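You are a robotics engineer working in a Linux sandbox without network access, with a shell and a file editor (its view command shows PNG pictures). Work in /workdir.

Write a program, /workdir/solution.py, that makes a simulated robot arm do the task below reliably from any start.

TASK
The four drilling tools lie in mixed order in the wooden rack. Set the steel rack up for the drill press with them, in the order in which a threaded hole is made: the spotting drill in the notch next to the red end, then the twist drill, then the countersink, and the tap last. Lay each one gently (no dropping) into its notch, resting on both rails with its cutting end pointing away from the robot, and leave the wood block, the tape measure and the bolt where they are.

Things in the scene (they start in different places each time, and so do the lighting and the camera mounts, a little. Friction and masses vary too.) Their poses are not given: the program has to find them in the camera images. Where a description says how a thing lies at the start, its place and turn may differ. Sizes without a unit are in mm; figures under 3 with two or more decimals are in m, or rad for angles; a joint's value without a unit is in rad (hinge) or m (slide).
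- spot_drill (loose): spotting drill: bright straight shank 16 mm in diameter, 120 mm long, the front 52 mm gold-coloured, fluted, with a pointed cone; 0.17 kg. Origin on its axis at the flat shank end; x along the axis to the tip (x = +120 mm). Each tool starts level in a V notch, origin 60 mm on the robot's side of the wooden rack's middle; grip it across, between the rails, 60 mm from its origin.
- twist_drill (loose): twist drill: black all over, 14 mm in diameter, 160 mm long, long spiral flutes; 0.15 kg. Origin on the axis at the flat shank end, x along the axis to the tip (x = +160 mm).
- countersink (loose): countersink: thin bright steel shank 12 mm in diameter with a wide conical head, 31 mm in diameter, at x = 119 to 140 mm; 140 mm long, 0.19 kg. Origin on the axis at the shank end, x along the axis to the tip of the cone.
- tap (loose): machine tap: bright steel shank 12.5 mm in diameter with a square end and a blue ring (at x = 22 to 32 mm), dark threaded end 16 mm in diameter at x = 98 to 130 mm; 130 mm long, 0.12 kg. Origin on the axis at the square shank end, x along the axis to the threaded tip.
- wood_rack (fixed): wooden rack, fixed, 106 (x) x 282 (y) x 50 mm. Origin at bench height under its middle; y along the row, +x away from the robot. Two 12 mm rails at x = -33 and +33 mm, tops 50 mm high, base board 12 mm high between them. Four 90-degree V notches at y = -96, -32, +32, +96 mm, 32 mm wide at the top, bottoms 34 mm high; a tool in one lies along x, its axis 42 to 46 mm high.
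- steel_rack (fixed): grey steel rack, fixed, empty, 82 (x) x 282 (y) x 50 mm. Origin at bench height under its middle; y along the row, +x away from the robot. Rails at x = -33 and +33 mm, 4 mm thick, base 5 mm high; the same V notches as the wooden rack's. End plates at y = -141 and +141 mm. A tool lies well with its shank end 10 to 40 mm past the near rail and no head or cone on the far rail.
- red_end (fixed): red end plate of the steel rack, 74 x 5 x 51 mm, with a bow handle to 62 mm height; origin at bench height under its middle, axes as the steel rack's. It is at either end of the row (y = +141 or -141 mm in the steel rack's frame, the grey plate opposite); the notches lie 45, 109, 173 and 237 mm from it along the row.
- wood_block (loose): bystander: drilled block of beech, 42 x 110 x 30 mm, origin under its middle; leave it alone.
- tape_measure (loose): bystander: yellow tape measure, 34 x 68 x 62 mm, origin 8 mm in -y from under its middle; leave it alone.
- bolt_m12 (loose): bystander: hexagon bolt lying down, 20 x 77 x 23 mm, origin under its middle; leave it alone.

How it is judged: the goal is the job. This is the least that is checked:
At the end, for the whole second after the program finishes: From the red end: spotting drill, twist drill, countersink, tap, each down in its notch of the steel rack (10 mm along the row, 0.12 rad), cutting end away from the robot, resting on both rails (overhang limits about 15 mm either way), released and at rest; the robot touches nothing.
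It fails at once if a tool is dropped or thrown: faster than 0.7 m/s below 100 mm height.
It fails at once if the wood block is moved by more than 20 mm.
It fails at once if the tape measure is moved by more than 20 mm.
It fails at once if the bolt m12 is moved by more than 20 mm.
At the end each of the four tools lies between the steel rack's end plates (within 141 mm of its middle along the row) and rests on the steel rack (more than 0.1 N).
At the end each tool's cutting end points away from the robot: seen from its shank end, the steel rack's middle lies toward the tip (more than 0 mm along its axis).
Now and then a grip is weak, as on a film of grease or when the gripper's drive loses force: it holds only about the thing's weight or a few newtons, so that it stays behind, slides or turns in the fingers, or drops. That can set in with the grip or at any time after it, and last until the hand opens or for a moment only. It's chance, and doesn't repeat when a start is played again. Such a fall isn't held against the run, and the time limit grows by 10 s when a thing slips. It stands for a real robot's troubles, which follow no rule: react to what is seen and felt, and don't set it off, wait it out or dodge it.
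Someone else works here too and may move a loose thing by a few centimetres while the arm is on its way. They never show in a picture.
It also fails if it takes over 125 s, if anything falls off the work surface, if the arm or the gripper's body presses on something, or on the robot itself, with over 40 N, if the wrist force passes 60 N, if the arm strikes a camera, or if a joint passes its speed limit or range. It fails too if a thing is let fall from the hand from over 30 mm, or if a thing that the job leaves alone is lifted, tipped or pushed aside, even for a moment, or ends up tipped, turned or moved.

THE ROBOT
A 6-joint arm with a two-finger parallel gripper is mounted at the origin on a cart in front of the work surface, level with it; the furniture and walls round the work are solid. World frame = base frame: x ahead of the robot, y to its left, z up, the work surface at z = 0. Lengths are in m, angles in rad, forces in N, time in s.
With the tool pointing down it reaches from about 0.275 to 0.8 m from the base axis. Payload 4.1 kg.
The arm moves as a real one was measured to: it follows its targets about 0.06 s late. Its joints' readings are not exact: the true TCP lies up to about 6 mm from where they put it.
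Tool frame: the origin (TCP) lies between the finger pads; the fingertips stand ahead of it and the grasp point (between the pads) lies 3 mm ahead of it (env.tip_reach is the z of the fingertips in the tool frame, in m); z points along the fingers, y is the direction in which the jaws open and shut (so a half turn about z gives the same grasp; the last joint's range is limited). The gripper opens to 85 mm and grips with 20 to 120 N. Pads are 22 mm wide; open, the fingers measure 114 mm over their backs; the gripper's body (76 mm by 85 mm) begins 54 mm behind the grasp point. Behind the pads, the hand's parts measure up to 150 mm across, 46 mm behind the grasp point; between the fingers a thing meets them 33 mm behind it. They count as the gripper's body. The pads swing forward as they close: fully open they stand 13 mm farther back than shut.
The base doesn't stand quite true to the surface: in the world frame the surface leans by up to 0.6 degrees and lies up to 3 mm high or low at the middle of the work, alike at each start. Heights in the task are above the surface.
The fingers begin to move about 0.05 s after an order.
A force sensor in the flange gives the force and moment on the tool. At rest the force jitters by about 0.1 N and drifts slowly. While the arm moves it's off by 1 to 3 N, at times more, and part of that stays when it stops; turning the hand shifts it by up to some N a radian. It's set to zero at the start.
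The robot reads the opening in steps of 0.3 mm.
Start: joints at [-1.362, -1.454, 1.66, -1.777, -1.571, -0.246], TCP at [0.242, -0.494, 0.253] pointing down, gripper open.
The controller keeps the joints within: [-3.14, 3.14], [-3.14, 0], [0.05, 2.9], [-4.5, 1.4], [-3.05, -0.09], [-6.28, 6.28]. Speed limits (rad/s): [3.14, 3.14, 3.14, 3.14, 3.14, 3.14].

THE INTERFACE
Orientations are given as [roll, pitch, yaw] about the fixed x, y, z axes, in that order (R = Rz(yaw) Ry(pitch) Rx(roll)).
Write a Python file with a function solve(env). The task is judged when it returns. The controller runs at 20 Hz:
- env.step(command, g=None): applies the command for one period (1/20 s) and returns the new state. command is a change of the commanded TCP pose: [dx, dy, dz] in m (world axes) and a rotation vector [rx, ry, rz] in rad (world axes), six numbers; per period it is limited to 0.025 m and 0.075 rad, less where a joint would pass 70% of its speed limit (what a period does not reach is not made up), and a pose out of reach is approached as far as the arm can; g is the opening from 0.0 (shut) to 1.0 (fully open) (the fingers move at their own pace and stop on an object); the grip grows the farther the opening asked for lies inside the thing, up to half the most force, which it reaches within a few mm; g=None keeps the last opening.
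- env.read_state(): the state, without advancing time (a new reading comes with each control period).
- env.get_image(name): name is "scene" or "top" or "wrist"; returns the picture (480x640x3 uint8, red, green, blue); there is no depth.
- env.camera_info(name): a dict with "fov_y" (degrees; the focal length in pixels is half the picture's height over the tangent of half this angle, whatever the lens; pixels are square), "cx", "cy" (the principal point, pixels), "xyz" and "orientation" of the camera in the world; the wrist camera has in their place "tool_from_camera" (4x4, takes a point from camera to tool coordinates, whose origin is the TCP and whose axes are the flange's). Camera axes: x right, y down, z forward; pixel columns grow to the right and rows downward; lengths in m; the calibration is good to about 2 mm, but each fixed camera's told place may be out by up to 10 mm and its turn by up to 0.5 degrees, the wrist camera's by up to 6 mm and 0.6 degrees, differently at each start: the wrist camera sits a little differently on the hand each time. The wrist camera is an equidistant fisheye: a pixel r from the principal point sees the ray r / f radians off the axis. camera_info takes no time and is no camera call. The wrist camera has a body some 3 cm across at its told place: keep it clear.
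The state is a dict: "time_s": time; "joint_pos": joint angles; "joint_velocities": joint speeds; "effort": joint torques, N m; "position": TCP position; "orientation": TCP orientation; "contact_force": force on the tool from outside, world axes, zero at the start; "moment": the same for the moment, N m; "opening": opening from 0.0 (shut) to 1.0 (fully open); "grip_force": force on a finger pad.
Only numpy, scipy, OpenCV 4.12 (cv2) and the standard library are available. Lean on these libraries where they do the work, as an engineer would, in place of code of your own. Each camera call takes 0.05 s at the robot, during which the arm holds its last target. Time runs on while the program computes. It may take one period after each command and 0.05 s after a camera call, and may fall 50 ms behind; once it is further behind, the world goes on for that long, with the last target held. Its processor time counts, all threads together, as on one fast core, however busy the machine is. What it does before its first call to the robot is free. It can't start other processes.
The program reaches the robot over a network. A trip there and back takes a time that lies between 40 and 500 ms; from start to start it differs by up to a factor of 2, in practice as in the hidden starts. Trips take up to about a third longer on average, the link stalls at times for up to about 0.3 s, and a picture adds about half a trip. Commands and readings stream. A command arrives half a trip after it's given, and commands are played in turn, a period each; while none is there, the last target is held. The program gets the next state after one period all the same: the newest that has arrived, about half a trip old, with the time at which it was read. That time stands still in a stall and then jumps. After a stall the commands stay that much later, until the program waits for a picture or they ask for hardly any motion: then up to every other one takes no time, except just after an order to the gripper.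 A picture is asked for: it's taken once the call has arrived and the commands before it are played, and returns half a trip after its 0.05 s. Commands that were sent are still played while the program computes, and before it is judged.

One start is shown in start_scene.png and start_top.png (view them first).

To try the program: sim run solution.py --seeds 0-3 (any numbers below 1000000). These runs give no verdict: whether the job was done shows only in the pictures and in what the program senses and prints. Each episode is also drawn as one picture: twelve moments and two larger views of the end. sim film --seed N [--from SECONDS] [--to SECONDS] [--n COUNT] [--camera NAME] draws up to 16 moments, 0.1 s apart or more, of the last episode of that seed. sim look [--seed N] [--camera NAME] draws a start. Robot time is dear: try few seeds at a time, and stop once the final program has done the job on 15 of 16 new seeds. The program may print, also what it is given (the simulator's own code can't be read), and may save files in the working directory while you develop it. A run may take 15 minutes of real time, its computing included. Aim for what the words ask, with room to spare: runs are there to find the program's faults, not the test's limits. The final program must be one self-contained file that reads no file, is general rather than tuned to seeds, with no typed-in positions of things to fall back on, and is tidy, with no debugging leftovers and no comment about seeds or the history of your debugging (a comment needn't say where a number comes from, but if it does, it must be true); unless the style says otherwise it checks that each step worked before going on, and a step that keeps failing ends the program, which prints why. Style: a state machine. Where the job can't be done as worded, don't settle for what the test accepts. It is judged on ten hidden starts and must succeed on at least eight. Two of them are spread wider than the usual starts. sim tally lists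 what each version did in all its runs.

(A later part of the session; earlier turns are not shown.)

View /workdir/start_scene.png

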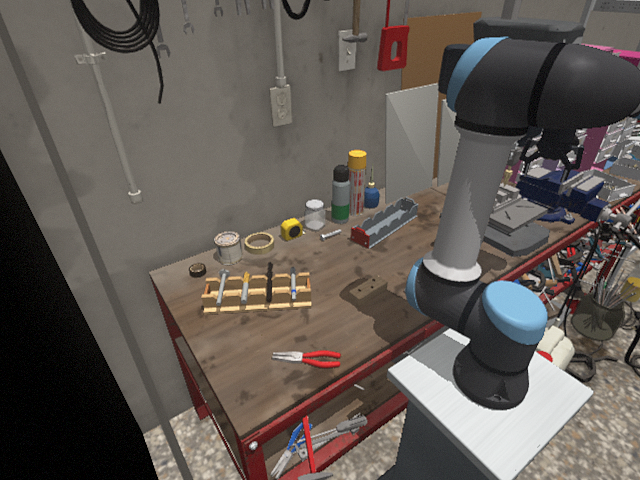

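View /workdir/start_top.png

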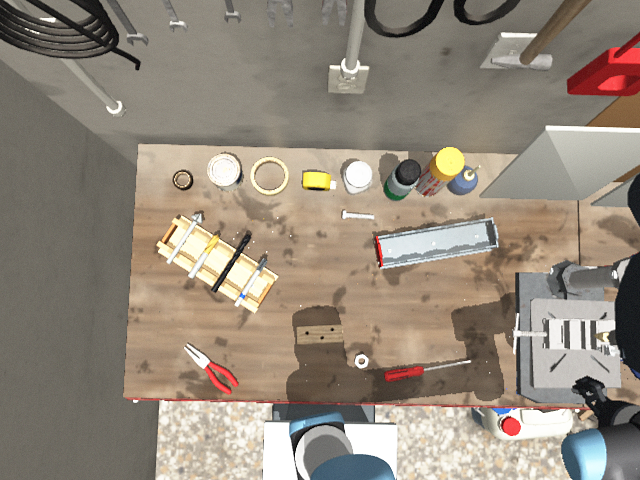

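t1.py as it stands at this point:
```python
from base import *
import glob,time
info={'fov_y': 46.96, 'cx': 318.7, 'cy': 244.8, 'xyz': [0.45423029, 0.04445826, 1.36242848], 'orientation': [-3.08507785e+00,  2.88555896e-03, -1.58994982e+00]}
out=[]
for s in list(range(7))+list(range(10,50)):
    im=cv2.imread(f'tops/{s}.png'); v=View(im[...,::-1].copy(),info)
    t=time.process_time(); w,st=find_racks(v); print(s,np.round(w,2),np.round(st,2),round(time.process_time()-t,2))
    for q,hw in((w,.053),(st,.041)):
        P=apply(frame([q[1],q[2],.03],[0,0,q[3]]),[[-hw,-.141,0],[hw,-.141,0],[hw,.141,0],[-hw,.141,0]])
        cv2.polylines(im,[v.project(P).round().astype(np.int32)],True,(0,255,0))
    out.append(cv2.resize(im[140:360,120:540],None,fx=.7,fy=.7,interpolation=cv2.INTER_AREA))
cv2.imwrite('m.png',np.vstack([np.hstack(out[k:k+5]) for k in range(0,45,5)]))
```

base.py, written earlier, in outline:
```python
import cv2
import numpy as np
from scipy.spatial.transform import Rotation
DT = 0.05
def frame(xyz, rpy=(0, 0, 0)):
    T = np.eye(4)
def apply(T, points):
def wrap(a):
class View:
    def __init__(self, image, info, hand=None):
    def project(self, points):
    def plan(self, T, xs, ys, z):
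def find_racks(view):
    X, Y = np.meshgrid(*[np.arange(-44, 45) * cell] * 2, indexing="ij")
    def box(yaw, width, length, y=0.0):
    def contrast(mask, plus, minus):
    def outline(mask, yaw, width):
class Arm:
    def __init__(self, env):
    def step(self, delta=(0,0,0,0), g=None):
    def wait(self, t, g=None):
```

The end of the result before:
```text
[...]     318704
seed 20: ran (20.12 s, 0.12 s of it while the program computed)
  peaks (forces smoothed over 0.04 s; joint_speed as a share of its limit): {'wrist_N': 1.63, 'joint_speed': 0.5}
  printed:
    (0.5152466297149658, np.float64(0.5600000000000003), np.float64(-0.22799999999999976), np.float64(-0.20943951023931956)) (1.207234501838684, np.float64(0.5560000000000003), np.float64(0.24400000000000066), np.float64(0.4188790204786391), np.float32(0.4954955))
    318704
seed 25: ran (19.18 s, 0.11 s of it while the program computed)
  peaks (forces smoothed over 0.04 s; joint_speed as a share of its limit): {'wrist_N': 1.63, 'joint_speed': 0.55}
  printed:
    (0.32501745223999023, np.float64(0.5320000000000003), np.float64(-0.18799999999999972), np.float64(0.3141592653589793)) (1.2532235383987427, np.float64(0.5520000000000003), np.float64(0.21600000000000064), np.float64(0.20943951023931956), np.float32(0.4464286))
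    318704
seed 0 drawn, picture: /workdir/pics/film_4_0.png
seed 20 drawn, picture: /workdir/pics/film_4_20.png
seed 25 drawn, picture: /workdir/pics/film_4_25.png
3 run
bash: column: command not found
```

```bash
cd /workdir; python3 t1.py | cut -c1-32 | paste - - - ; python3 -c "
import pickle,cv2,numpy as np
D=pickle.load(open('data/p1_318704.pkl','rb'))
print(D['info'])
I=[s[2][...,::-1] for s in D['shots']][2:]
print([(s[0],s[1]) for s in D['shots']])
I=I[1:]
cv2.imwrite('m.png',np.vstack([np.hstack(I[k:k+3]) for k in range(0,12,3)]))
np.set_printoptions(precision=4,suppress=True,linewidth=200)
for t,s in D['log'][::5]: print(round(s['time_s'],2),t,(s['position']-t[:3])*1000,s['contact_force'].round(1),s['moment'].round(2),round(s['opening'],3),s['grip_force'])
"
```

View /workdir/m.png

```text
0 [ 0.7   0.49  0.3  -0.63] [ 1.	1 [ 0.75  0.52 -0.13 -0.42] [ 1.	2 [0.66 0.46 0.31 0.  ] [ 1.2   
3 [0.72 0.49 0.29 0.  ] [ 1.21  	4 [ 0.75  0.48  0.34 -0.21] [ 1.	5 [0.8  0.45 0.23 0.42] [ 1.23  
6 [0.67 0.45 0.21 0.31] [ 1.26  	10 [ 0.66  0.47 -0.12 -0.63] [1.	11 [ 0.56  0.51  0.28 -0.31] [ 1
12 [ 0.76  0.48 -0.1   0.  ] [ 1	13 [ 0.73  0.48  0.25 -0.42] [ 1	14 [ 0.59  0.51 -0.18  0.31] [1.
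15 [ 0.78  0.51  0.16 -0.31] [ 1	16 [ 0.78  0.51 -0.09  0.  ] [1.	17 [ 0.62  0.52 -0.12 -0.31] [ 1
18 [ 0.78  0.53 -0.12  0.31] [ 1	19 [ 0.73  0.48 -0.23 -0.84] [ 1	20 [ 0.53  0.54 -0.19 -0.21] [1.
21 [ 0.74  0.48  0.33 -0.63] [ 1	22 [ 0.81  0.5  -0.07  0.21] [ 1	23 [ 0.69  0.47  0.35 -0.31] [ 1
24 [0.78 0.52 0.2  0.21] [ 1.17 	25 [ 0.3   0.51 -0.17  0.21] [1.	26 [ 0.67  0.52  0.22 -0.1 ] [ 1
27 [ 0.64  0.44 -0.18 -0.31] [ 1	28 [ 0.72  0.51  0.2  -0.63] [ 1	29 [ 0.79  0.51  0.13 -0.63] [ 1
30 [ 0.59  0.53  0.14 -0.1 ] [ 1	31 [ 0.58  0.5  -0.14  0.  ] [ 1	32 [ 0.75  0.49 -0.11 -0.31] [ 1
33 [ 0.76  0.4  -0.2  -0.52] [1.	34 [0.81 0.44 0.29 0.1 ] [ 1.19 	35 [ 0.71  0.46 -0.16 -0.21] [1.
36 [ 0.73  0.47  0.12 -0.31] [ 1	37 [ 0.79  0.44 -0.18  0.1 ] [1.	38 [0.79 0.42 0.27 0.31] [ 1.23 
39 [0.67 0.54 0.25 0.21] [ 1.21 	40 [0.61 0.52 0.3  0.73] [ 1.19 	41 [ 0.73  0.46 -0.18  0.  ] [ 1
42 [0.71 0.46 0.22 0.1 ] [ 1.17 	43 [0.74 0.52 0.11 0.1 ] [ 1.22 	44 [ 0.68  0.48 -0.25 -0.31] [ 1
45 [ 0.75  0.54  0.24 -0.21] [ 1	46 [ 0.7   0.48 -0.25  0.42] [ 1	47 [0.73 0.54 0.22 0.21] [ 1.23 
48 [ 0.71  0.52  0.23 -0.21] [ 1	49 [ 0.59  0.45 -0.26 -0.31] [ 1	
{'top': {'fov_y': 46.9601304198966, 'cx': 318.7044619866082, 'cy': 244.84121070242662, 'xyz': array([0.43702173, 0.05343781, 1.38123106]), 'orientation': array([-3.06694765, -0.01955915, -1.54907171])}, 'scene': {'fov_y': 63.46701485738363, 'cx': 320.80582517578347, 'cy': 246.12489589493822, 'xyz': array([-0.24266804,  0.56793082,  0.69667512]), 'orientation': array([-2.15420032,  0.00570902, -2.14877566])}, 'wrist': {'fov_y': 65.70646984690485, 'cx': 321.65053343877383, 'cy': 236.78923371574012, 'tool_from_camera': array([[ 1.04175393e-03, -9.47403070e-01, -3.20041149e-01,
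         8.19426831e-02],
       [ 9.99999451e-01,  1.02268938e-03,  2.27640395e-04,
        -1.71308658e-02],
       [ 1.11635476e-04, -3.20041211e-01,  9.47403616e-01,
        -1.20545816e-01],
       [ 0.00000000e+00,  0.00000000e+00,  0.00000000e+00,
         1.00000000e+00]])}}
[('start', 'top'), ('start', 'scene'), ('start', 'wrist'), ('s_hi', 'wrist'), ('s_hi', 'top'), ('s_hi', 'scene'), ('s_lo', 'wrist'), ('s_lo', 'wrist'), ('w_hi', 'wrist'), ('w_lo', 'wrist'), ('w_lo', 'wrist'), ('w_lo', 'wrist'), ('w_lo', 'wrist'), ('half', 'wrist'), ('shut', 'wrist')]
0.03 [ 0.2416 -0.4941  0.2533 -1.116 ] [0. 0. 0.] [0.1 0.1 0. ] [ 0.  0. -0.] 1.0 0.0
0.75 [ 0.2417 -0.4931  0.2533 -1.116 ] [-0.1322 -0.9969 -0.0312] [-0.  -0.1 -0.2] [-0.    0.    0.01] 1.0 0.0
1.0 [ 0.2461 -0.4601  0.2544 -1.116 ] [ -2.4175 -17.6637  -0.7233] [-1.4 -1.2  0.3] [-0.12  0.   -0.01] 1.0 0.0
1.25 [ 0.2548 -0.3943  0.2564 -1.116 ] [ -3.6428 -27.4477  -0.9139] [-0.4 -0.3  1.1] [-0.03 -0.01 -0.01] 1.0 0.0
1.5 [ 0.264  -0.3253  0.2586 -1.116 ] [ -3.2544 -24.9206  -0.7199] [-0.6  0.8  1.9] [ 0.06 -0.03 -0.01] 1.0 0.0
1.75 [ 0.2695 -0.284   0.2599 -1.116 ] [ -1.4461 -11.2376  -0.2336] [-0.3  1.   0.6] [ 0.1  -0.01  0.  ] 1.0 0.0
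2.0 [ 0.2717 -0.2769  0.2598 -1.1272] [-1.3895 -2.4557  0.3137] [ 0.  -0.5  1.3] [-0.01  0.02 -0.01] 1.0 0.0
2.25 [ 0.2822 -0.2586  0.2583 -1.1945] [-5.0726 -8.9469  0.6979] [-0.7 -0.3  1.2] [-0.04  0.01 -0.  ] 1.0 0.0
2.5 [ 0.3014 -0.2247  0.2555 -1.3184] [ -8.31   -14.6891   1.1701] [-1.1 -1.   0.4] [-0.02  0.01 -0.01] 1.0 0.0
2.75 [ 0.3281 -0.1778  0.2518 -1.4903] [-10.9732 -19.44     1.5806] [-1.5 -1.1 -0.4] [-0.03  0.02  0.  ] 1.0 0.0
3.0 [ 0.3605 -0.1209  0.2472 -1.6987] [-12.8942 -22.8611   1.8606] [-0.4 -1.7  0.5] [-0.    0.01  0.01] 1.0 0.0
3.25 [ 0.3963 -0.0579  0.2421 -1.9292] [-13.9496 -24.7301   2.0428] [-2.  -1.3 -1.1] [-0.01 -0.01 -0.02] 1.0 0.0
3.5 [ 0.4331  0.0068  0.2369 -2.1661] [-14.0653 -24.9052   2.069 ] [ 1.  -0.4  0. ] [-0.01  0.01  0.01] 1.0 0.0
3.75 [ 0.4683  0.0689  0.2319 -2.3934] [-13.2246 -23.381    1.9374] [-1.7  0.9  0.9] [0.03 0.01 0.  ] 1.0 0.0
4.0 [ 0.4997  0.1241  0.2274 -2.5955] [-11.4789 -20.254    1.6528] [ 0.3  1.8 -1.2] [-0.   -0.01 -0.  ] 1.0 0.0
4.25 [ 0.5251  0.1686  0.2238 -2.7587] [ -8.9465 -15.7461   1.2586] [0.  0.8 0.7] [ 0.02 -0.01  0.01] 1.0 0.0
4.5 [ 0.5426  0.1995  0.2213 -2.8718] [ -5.804  -10.1726   0.7785] [0.5 0.4 0.7] [ 0.03 -0.03  0.  ] 1.0 0.0
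4.75 [ 0.5512  0.2146  0.2201 -2.9272] [-2.2577 -3.9064  0.2504] [0.3 1.8 0.2] [ 0.01 -0.03 -0.  ] 1.0 0.0
5.0 [ 0.552   0.216   0.22   -2.9322] [ 0.0025  0.055  -0.0576] [-0.3  0.5  0.2] [ 0. -0.  0.] 1.0 0.0
5.62 [ 0.5539  0.207   0.2105 -2.9322] [-1.5082  7.4934  8.0494] [-1.2  1.9  1.6] [0.11 0.   0.02] 1.0 0.0
5.88 [ 0.563   0.1641  0.1648 -2.9322] [-3.8255 18.81   20.0032] [-1.6  1.8  1.9] [ 0.02 -0.    0.  ] 1.0 0.0
6.12 [ 0.5711  0.1262  0.1243 -2.9322] [-2.4573 11.0705 11.6967] [-1.7  0.9 -0.7] [-0.09 -0.02  0.01] 1.0 0.0
6.38 [ 0.572   0.1221  0.12   -2.9322] [-0.077  -0.2232 -0.3024] [-0.5  0.7  0.6] [-0.02 -0.01  0.  ] 1.0 0.0
6.74 [ 0.5691  0.1358  0.12   -2.9322] [  2.4382 -11.4069  -0.02  ] [-0.3 -0.7  0.5] [-0.18 -0.03 -0.  ] 1.0 0.0
6.99 [ 0.5557  0.1986  0.12   -2.9322] [  5.8111 -26.9551  -0.0077] [-0.1  0.1  2.2] [-0.04 -0.03 -0.01] 1.0 0.0
7.24 [ 0.5457  0.2457  0.12   -2.9322] [  2.4593 -11.6634   0.0303] [0.3 2.  1.1] [ 0.16  0.03 -0.01] 1.0 0.0
7.49 [ 0.5453  0.2473  0.12   -2.9322] [-0.0753  0.1756 -0.0223] [-0.8  0.9  1. ] [ 0.   -0.01  0.01] 1.0 0.0
7.87 [ 0.5473  0.2382  0.1434 -2.9322] [ -1.6832   6.2958 -16.6   ] [-0.7  0.5 -1.1] [0.05 0.03 0.01] 1.0 0.0
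8.12 [ 0.5515  0.2185  0.1937 -2.9322] [ -1.2687   6.4919 -16.4726] [0.6 0.9 0.9] [-0.04 -0.02 -0.01] 1.0 0.0
8.37 [ 0.5518  0.2112  0.2002 -2.9309] [0.3558 3.9653 0.212 ] [0.1 1.2 0.1] [ 0.04 -0.    0.  ] 1.0 0.0
8.62 [ 0.5503  0.1825  0.2017 -2.9235] [ 0.6584 13.8997 -0.7124] [-1.   1.2  0.4] [ 0.07  0.   -0.  ] 1.0 0.0
8.87 [ 0.5478  0.1315  0.2042 -2.9103] [ 1.0876 21.8128 -1.0879] [1.7 0.9 1. ] [ 0.04  0.02 -0.01] 1.0 0.0
9.12 [ 0.5445  0.0651  0.2075 -2.893 ] [ 1.3577 26.8589 -1.3258] [ 0.4  0.2 -0.3] [ 0.01  0.   -0.  ] 1.0 0.0
9.37 [ 0.5409 -0.0081  0.2111 -2.8741] [ 1.4917 28.3545 -1.3385] [0.1 1.  0.7] [0.   0.01 0.  ] 1.0 0.0
9.62 [ 0.5374 -0.0784  0.2146 -2.8559] [ 1.3473 26.1181 -1.2742] [-0.6  1.1  0. ] [-0.02 -0.01  0.01] 1.0 0.0
9.87 [ 0.5346 -0.1364  0.2174 -2.8408] [ 1.0442 20.4131 -1.0035] [-1.4  1.5  0.1] [-0.06 -0.   -0.  ] 1.0 0.0
10.12 [ 0.5327 -0.1747  0.2193 -2.8309] [ 0.5935 12.0107 -0.6163] [-0.4  1.2  0.3] [-0.07 -0.    0.  ] 1.0 0.0
10.37 [ 0.532  -0.188   0.22   -2.8274] [ 0.0843  2.0301 -0.1478] [0.1 0.3 0.3] [-0.08 -0.   -0.  ] 1.0 0.0
10.62 [ 0.532  -0.188   0.22   -2.8274] [-0.0091 -0.0292 -0.0151] [-0.6  1.2  0.1] [-0.02 -0.02  0.  ] 1.0 0.0
10.99 [ 0.5394 -0.2108  0.195  -2.8274] [-4.1386 13.4999 15.1761] [-1.   1.6  2.3] [0.11 0.01 0.01] 1.0 0.0
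11.24 [ 0.5542 -0.2565  0.145  -2.8274] [-5.5666 17.4296 19.2084] [0.2 0.8 1. ] [-0.02 -0.    0.  ] 1.0 0.0
11.49 [ 0.5617 -0.2793  0.12   -2.8274] [-1.5133  3.9001  3.8816] [-0.2 -0.1  0.4] [-0.12 -0.02 -0.01] 1.0 0.0
11.74 [ 0.5617 -0.2793  0.12   -2.8274] [-0.0173 -0.0365 -0.0942] [0.7 0.7 1. ] [-0.01  0.02 -0.01] 1.0 0.0
12.12 [ 0.5518 -0.2489  0.12   -2.8274] [  5.5029 -17.2948  -0.127 ] [-0.8 -0.3 -0.1] [-0.12 -0.05  0.  ] 1.0 0.0
12.37 [ 0.5419 -0.2184  0.12   -2.8274] [ 1.8951 -5.6529  0.0313] [0.2 1.7 0.7] [ 0.15  0.04 -0.  ] 1.0 0.0
12.62 [ 0.5419 -0.2184  0.12   -2.8274] [0.0098 0.0536 0.0452] [0.  0.2 0.4] [-0.01  0.01  0.  ] 1.0 0.0
12.99 [ 0.532  -0.188   0.12   -2.8274] [  5.5268 -17.2765  -0.1043] [-0.2 -0.7  0.2] [-0.12 -0.05  0.  ] 1.0 0.0
13.24 [ 0.5221 -0.1576  0.12   -2.8274] [ 1.8842 -5.6719  0.0269] [-0.4  2.4  0.6] [ 0.15  0.06 -0.  ] 1.0 0.0
13.49 [ 0.5221 -0.1576  0.12   -2.8274] [0.007  0.0602 0.0344] [-0.3  0.7  0.3] [-0.01 -0.01 -0.01] 1.0 0.0
13.87 [ 0.5122 -0.1271  0.12   -2.8274] [  5.552  -17.2577  -0.0882] [-0.6 -0.6  0.1] [-0.12 -0.05  0.01] 1.0 0.0
14.12 [ 0.5023 -0.0967  0.12   -2.8274] [ 1.8709 -5.6928  0.0223] [-0.6  2.4  0.1] [0.12 0.05 0.01] 1.0 0.0
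14.37 [ 0.5023 -0.0967  0.12   -2.8274] [0.0001 0.0592 0.0309] [-0.6  0.8  0.8] [-0.01 -0.02  0.01] 1.0 0.0
14.74 [ 0.5023 -0.0967  0.12   -2.8274] [-0.0027  0.0046 -0.0062] [-0.7  0.8  0.7] [-0.   -0.02  0.01] 0.774 0.0
14.99 [ 0.5023 -0.0967  0.12   -2.8274] [-0.0041  0.0019 -0.0062] [-1.   0.6  0.8] [-0.   -0.02  0.03] 0.552 0.0
15.24 [ 0.5023 -0.0967  0.12   -2.8274] [-0.0041  0.0019 -0.0062] [-0.7  0.9  0.7] [-0.01 -0.02  0.01] 0.552 0.0
15.49 [ 0.5023 -0.0967  0.12   -2.8274] [ 0.0009 -0.0005 -0.0011] [-0.8  0.8  0.5] [-0.01 -0.02  0.01] 0.552 0.0
15.87 [ 0.5023 -0.0967  0.12   -2.8274] [-0.0041  0.0019 -0.0062] [-0.7  0.8  0.5] [-0.01 -0.02 -0.  ] 0.393 0.0
16.12 [ 0.5023 -0.0967  0.12   -2.8274] [-0.0041  0.0019 -0.0062] [-0.9  1.1  0.6] [ 0.   -0.02  0.01] 0.0 0.0
16.37 [ 0.5023 -0.0967  0.12   -2.8274] [-0.0039 -0.0014 -0.0062] [-0.9  1.1  0.6] [-0.01 -0.02  0.01] 0.0 0.0
16.62 [ 0.5023 -0.0967  0.12   -2.8274] [-0.0041  0.0019 -0.0062] [-0.7  0.9  0.4] [-0.01 -0.02  0.01] 0.0 0.0
16.98 [ 0.5023 -0.0967  0.12   -2.8274] [-0.0039 -0.0014 -0.0062] [-0.7  1.   0.3] [-0.   -0.02  0.01] 0.067 0.0
17.23 [ 0.5023 -0.0967  0.12   -2.8274] [-0.0041  0.0019 -0.0062] [-0.9  0.9  0.6] [-0.02  0.01  0.  ] 0.508 0.0
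17.48 [ 0.5023 -0.0967  0.12   -2.8274] [-0.0052 -0.0041 -0.0062] [-0.6  0.7  0.4] [ 0.01 -0.01 -0.01] 0.925 0.0
17.73 [ 0.5023 -0.0967  0.12   -2.8274] [-0.0041  0.0019 -0.0062] [-0.5  0.7  0.3] [ 0.   -0.01  0.01] 1.0 0.0
```

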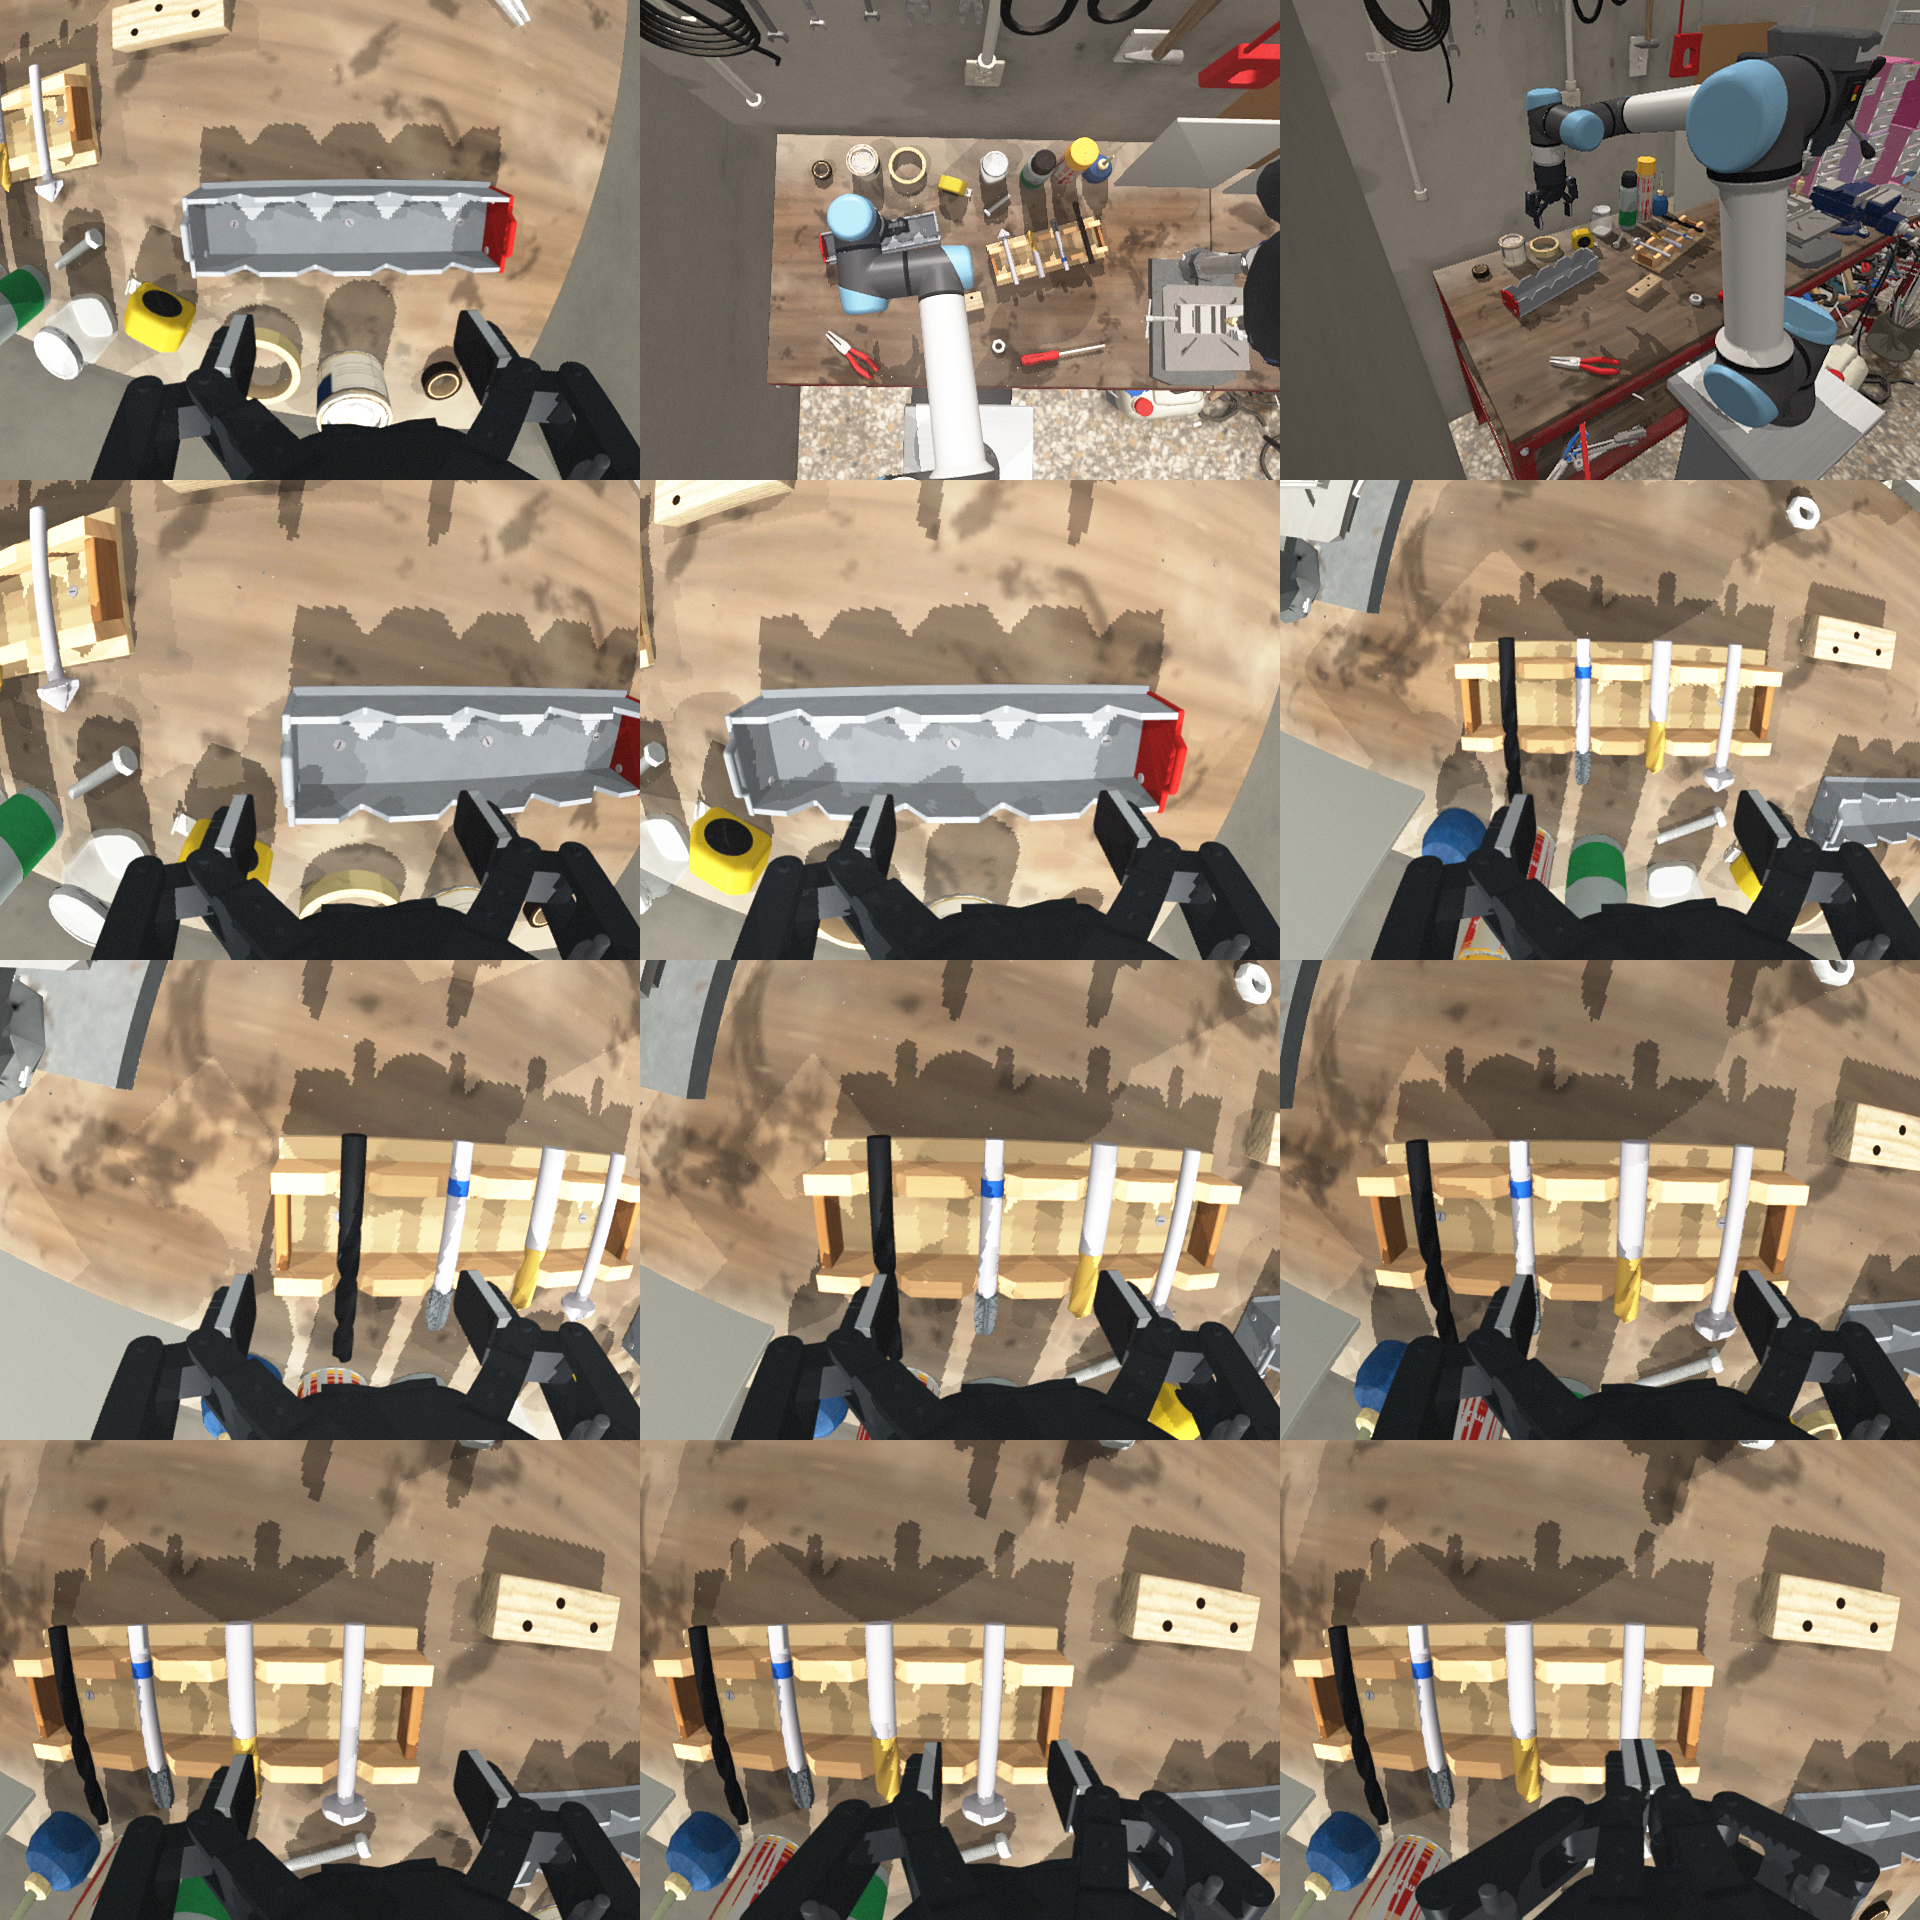

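```bash
cd /workdir; mkdir -p wr; for s in 0 1 2 3 4 5 6 11 20 23 25 45 31 40 41 42; do p=$(sim look --seed $s --camera wrist | sed 's/picture: //'); mv $p wr/$s.png; done; cat > t2.py <<'E'
from base import *
import pickle
D=pickle.load(open('data/p1_318704.pkl','rb'))
out=[]
for s in [0,1,2,3,4,5,6,11,20,23,25,45,31,40,41,42]:
    im=cv2.imread(f'wr/{s}.png'); v=View(im,D['info']['wrist'],np.eye(4))
    c=cv2.resize(im[285:405,180:560],None,fx=2,fy=2,interpolation=cv2.INTER_CUBIC)
    for sg in(-1,1):
        P=[[.011,sg*.0425,.009],[.011,sg*.05,.009],[.011,sg*.05,-.0285],[.011,sg*.0425,-.0285]]
        cv2.polylines(c,[((v.project(P)-[180,285]+.25)*2).round().astype(np.int32)],True,(0,255,0))
    out.append(c)
cv2.imwrite('m.png',np.vstack([np.hstack(out[k:k+2]) for k in range(0,16,2)]))
z=[cv2.resize(D['shots'][k][2][150:400,60:580,::-1],None,fx=3,fy=3,interpolation=cv2.INTER_CUBIC) for k in(7,11)]
cv2.imwrite('m2.png',np.vstack(z))
E
python3 t2.py
```

View /workdir/m.png

View /workdir/m2.png

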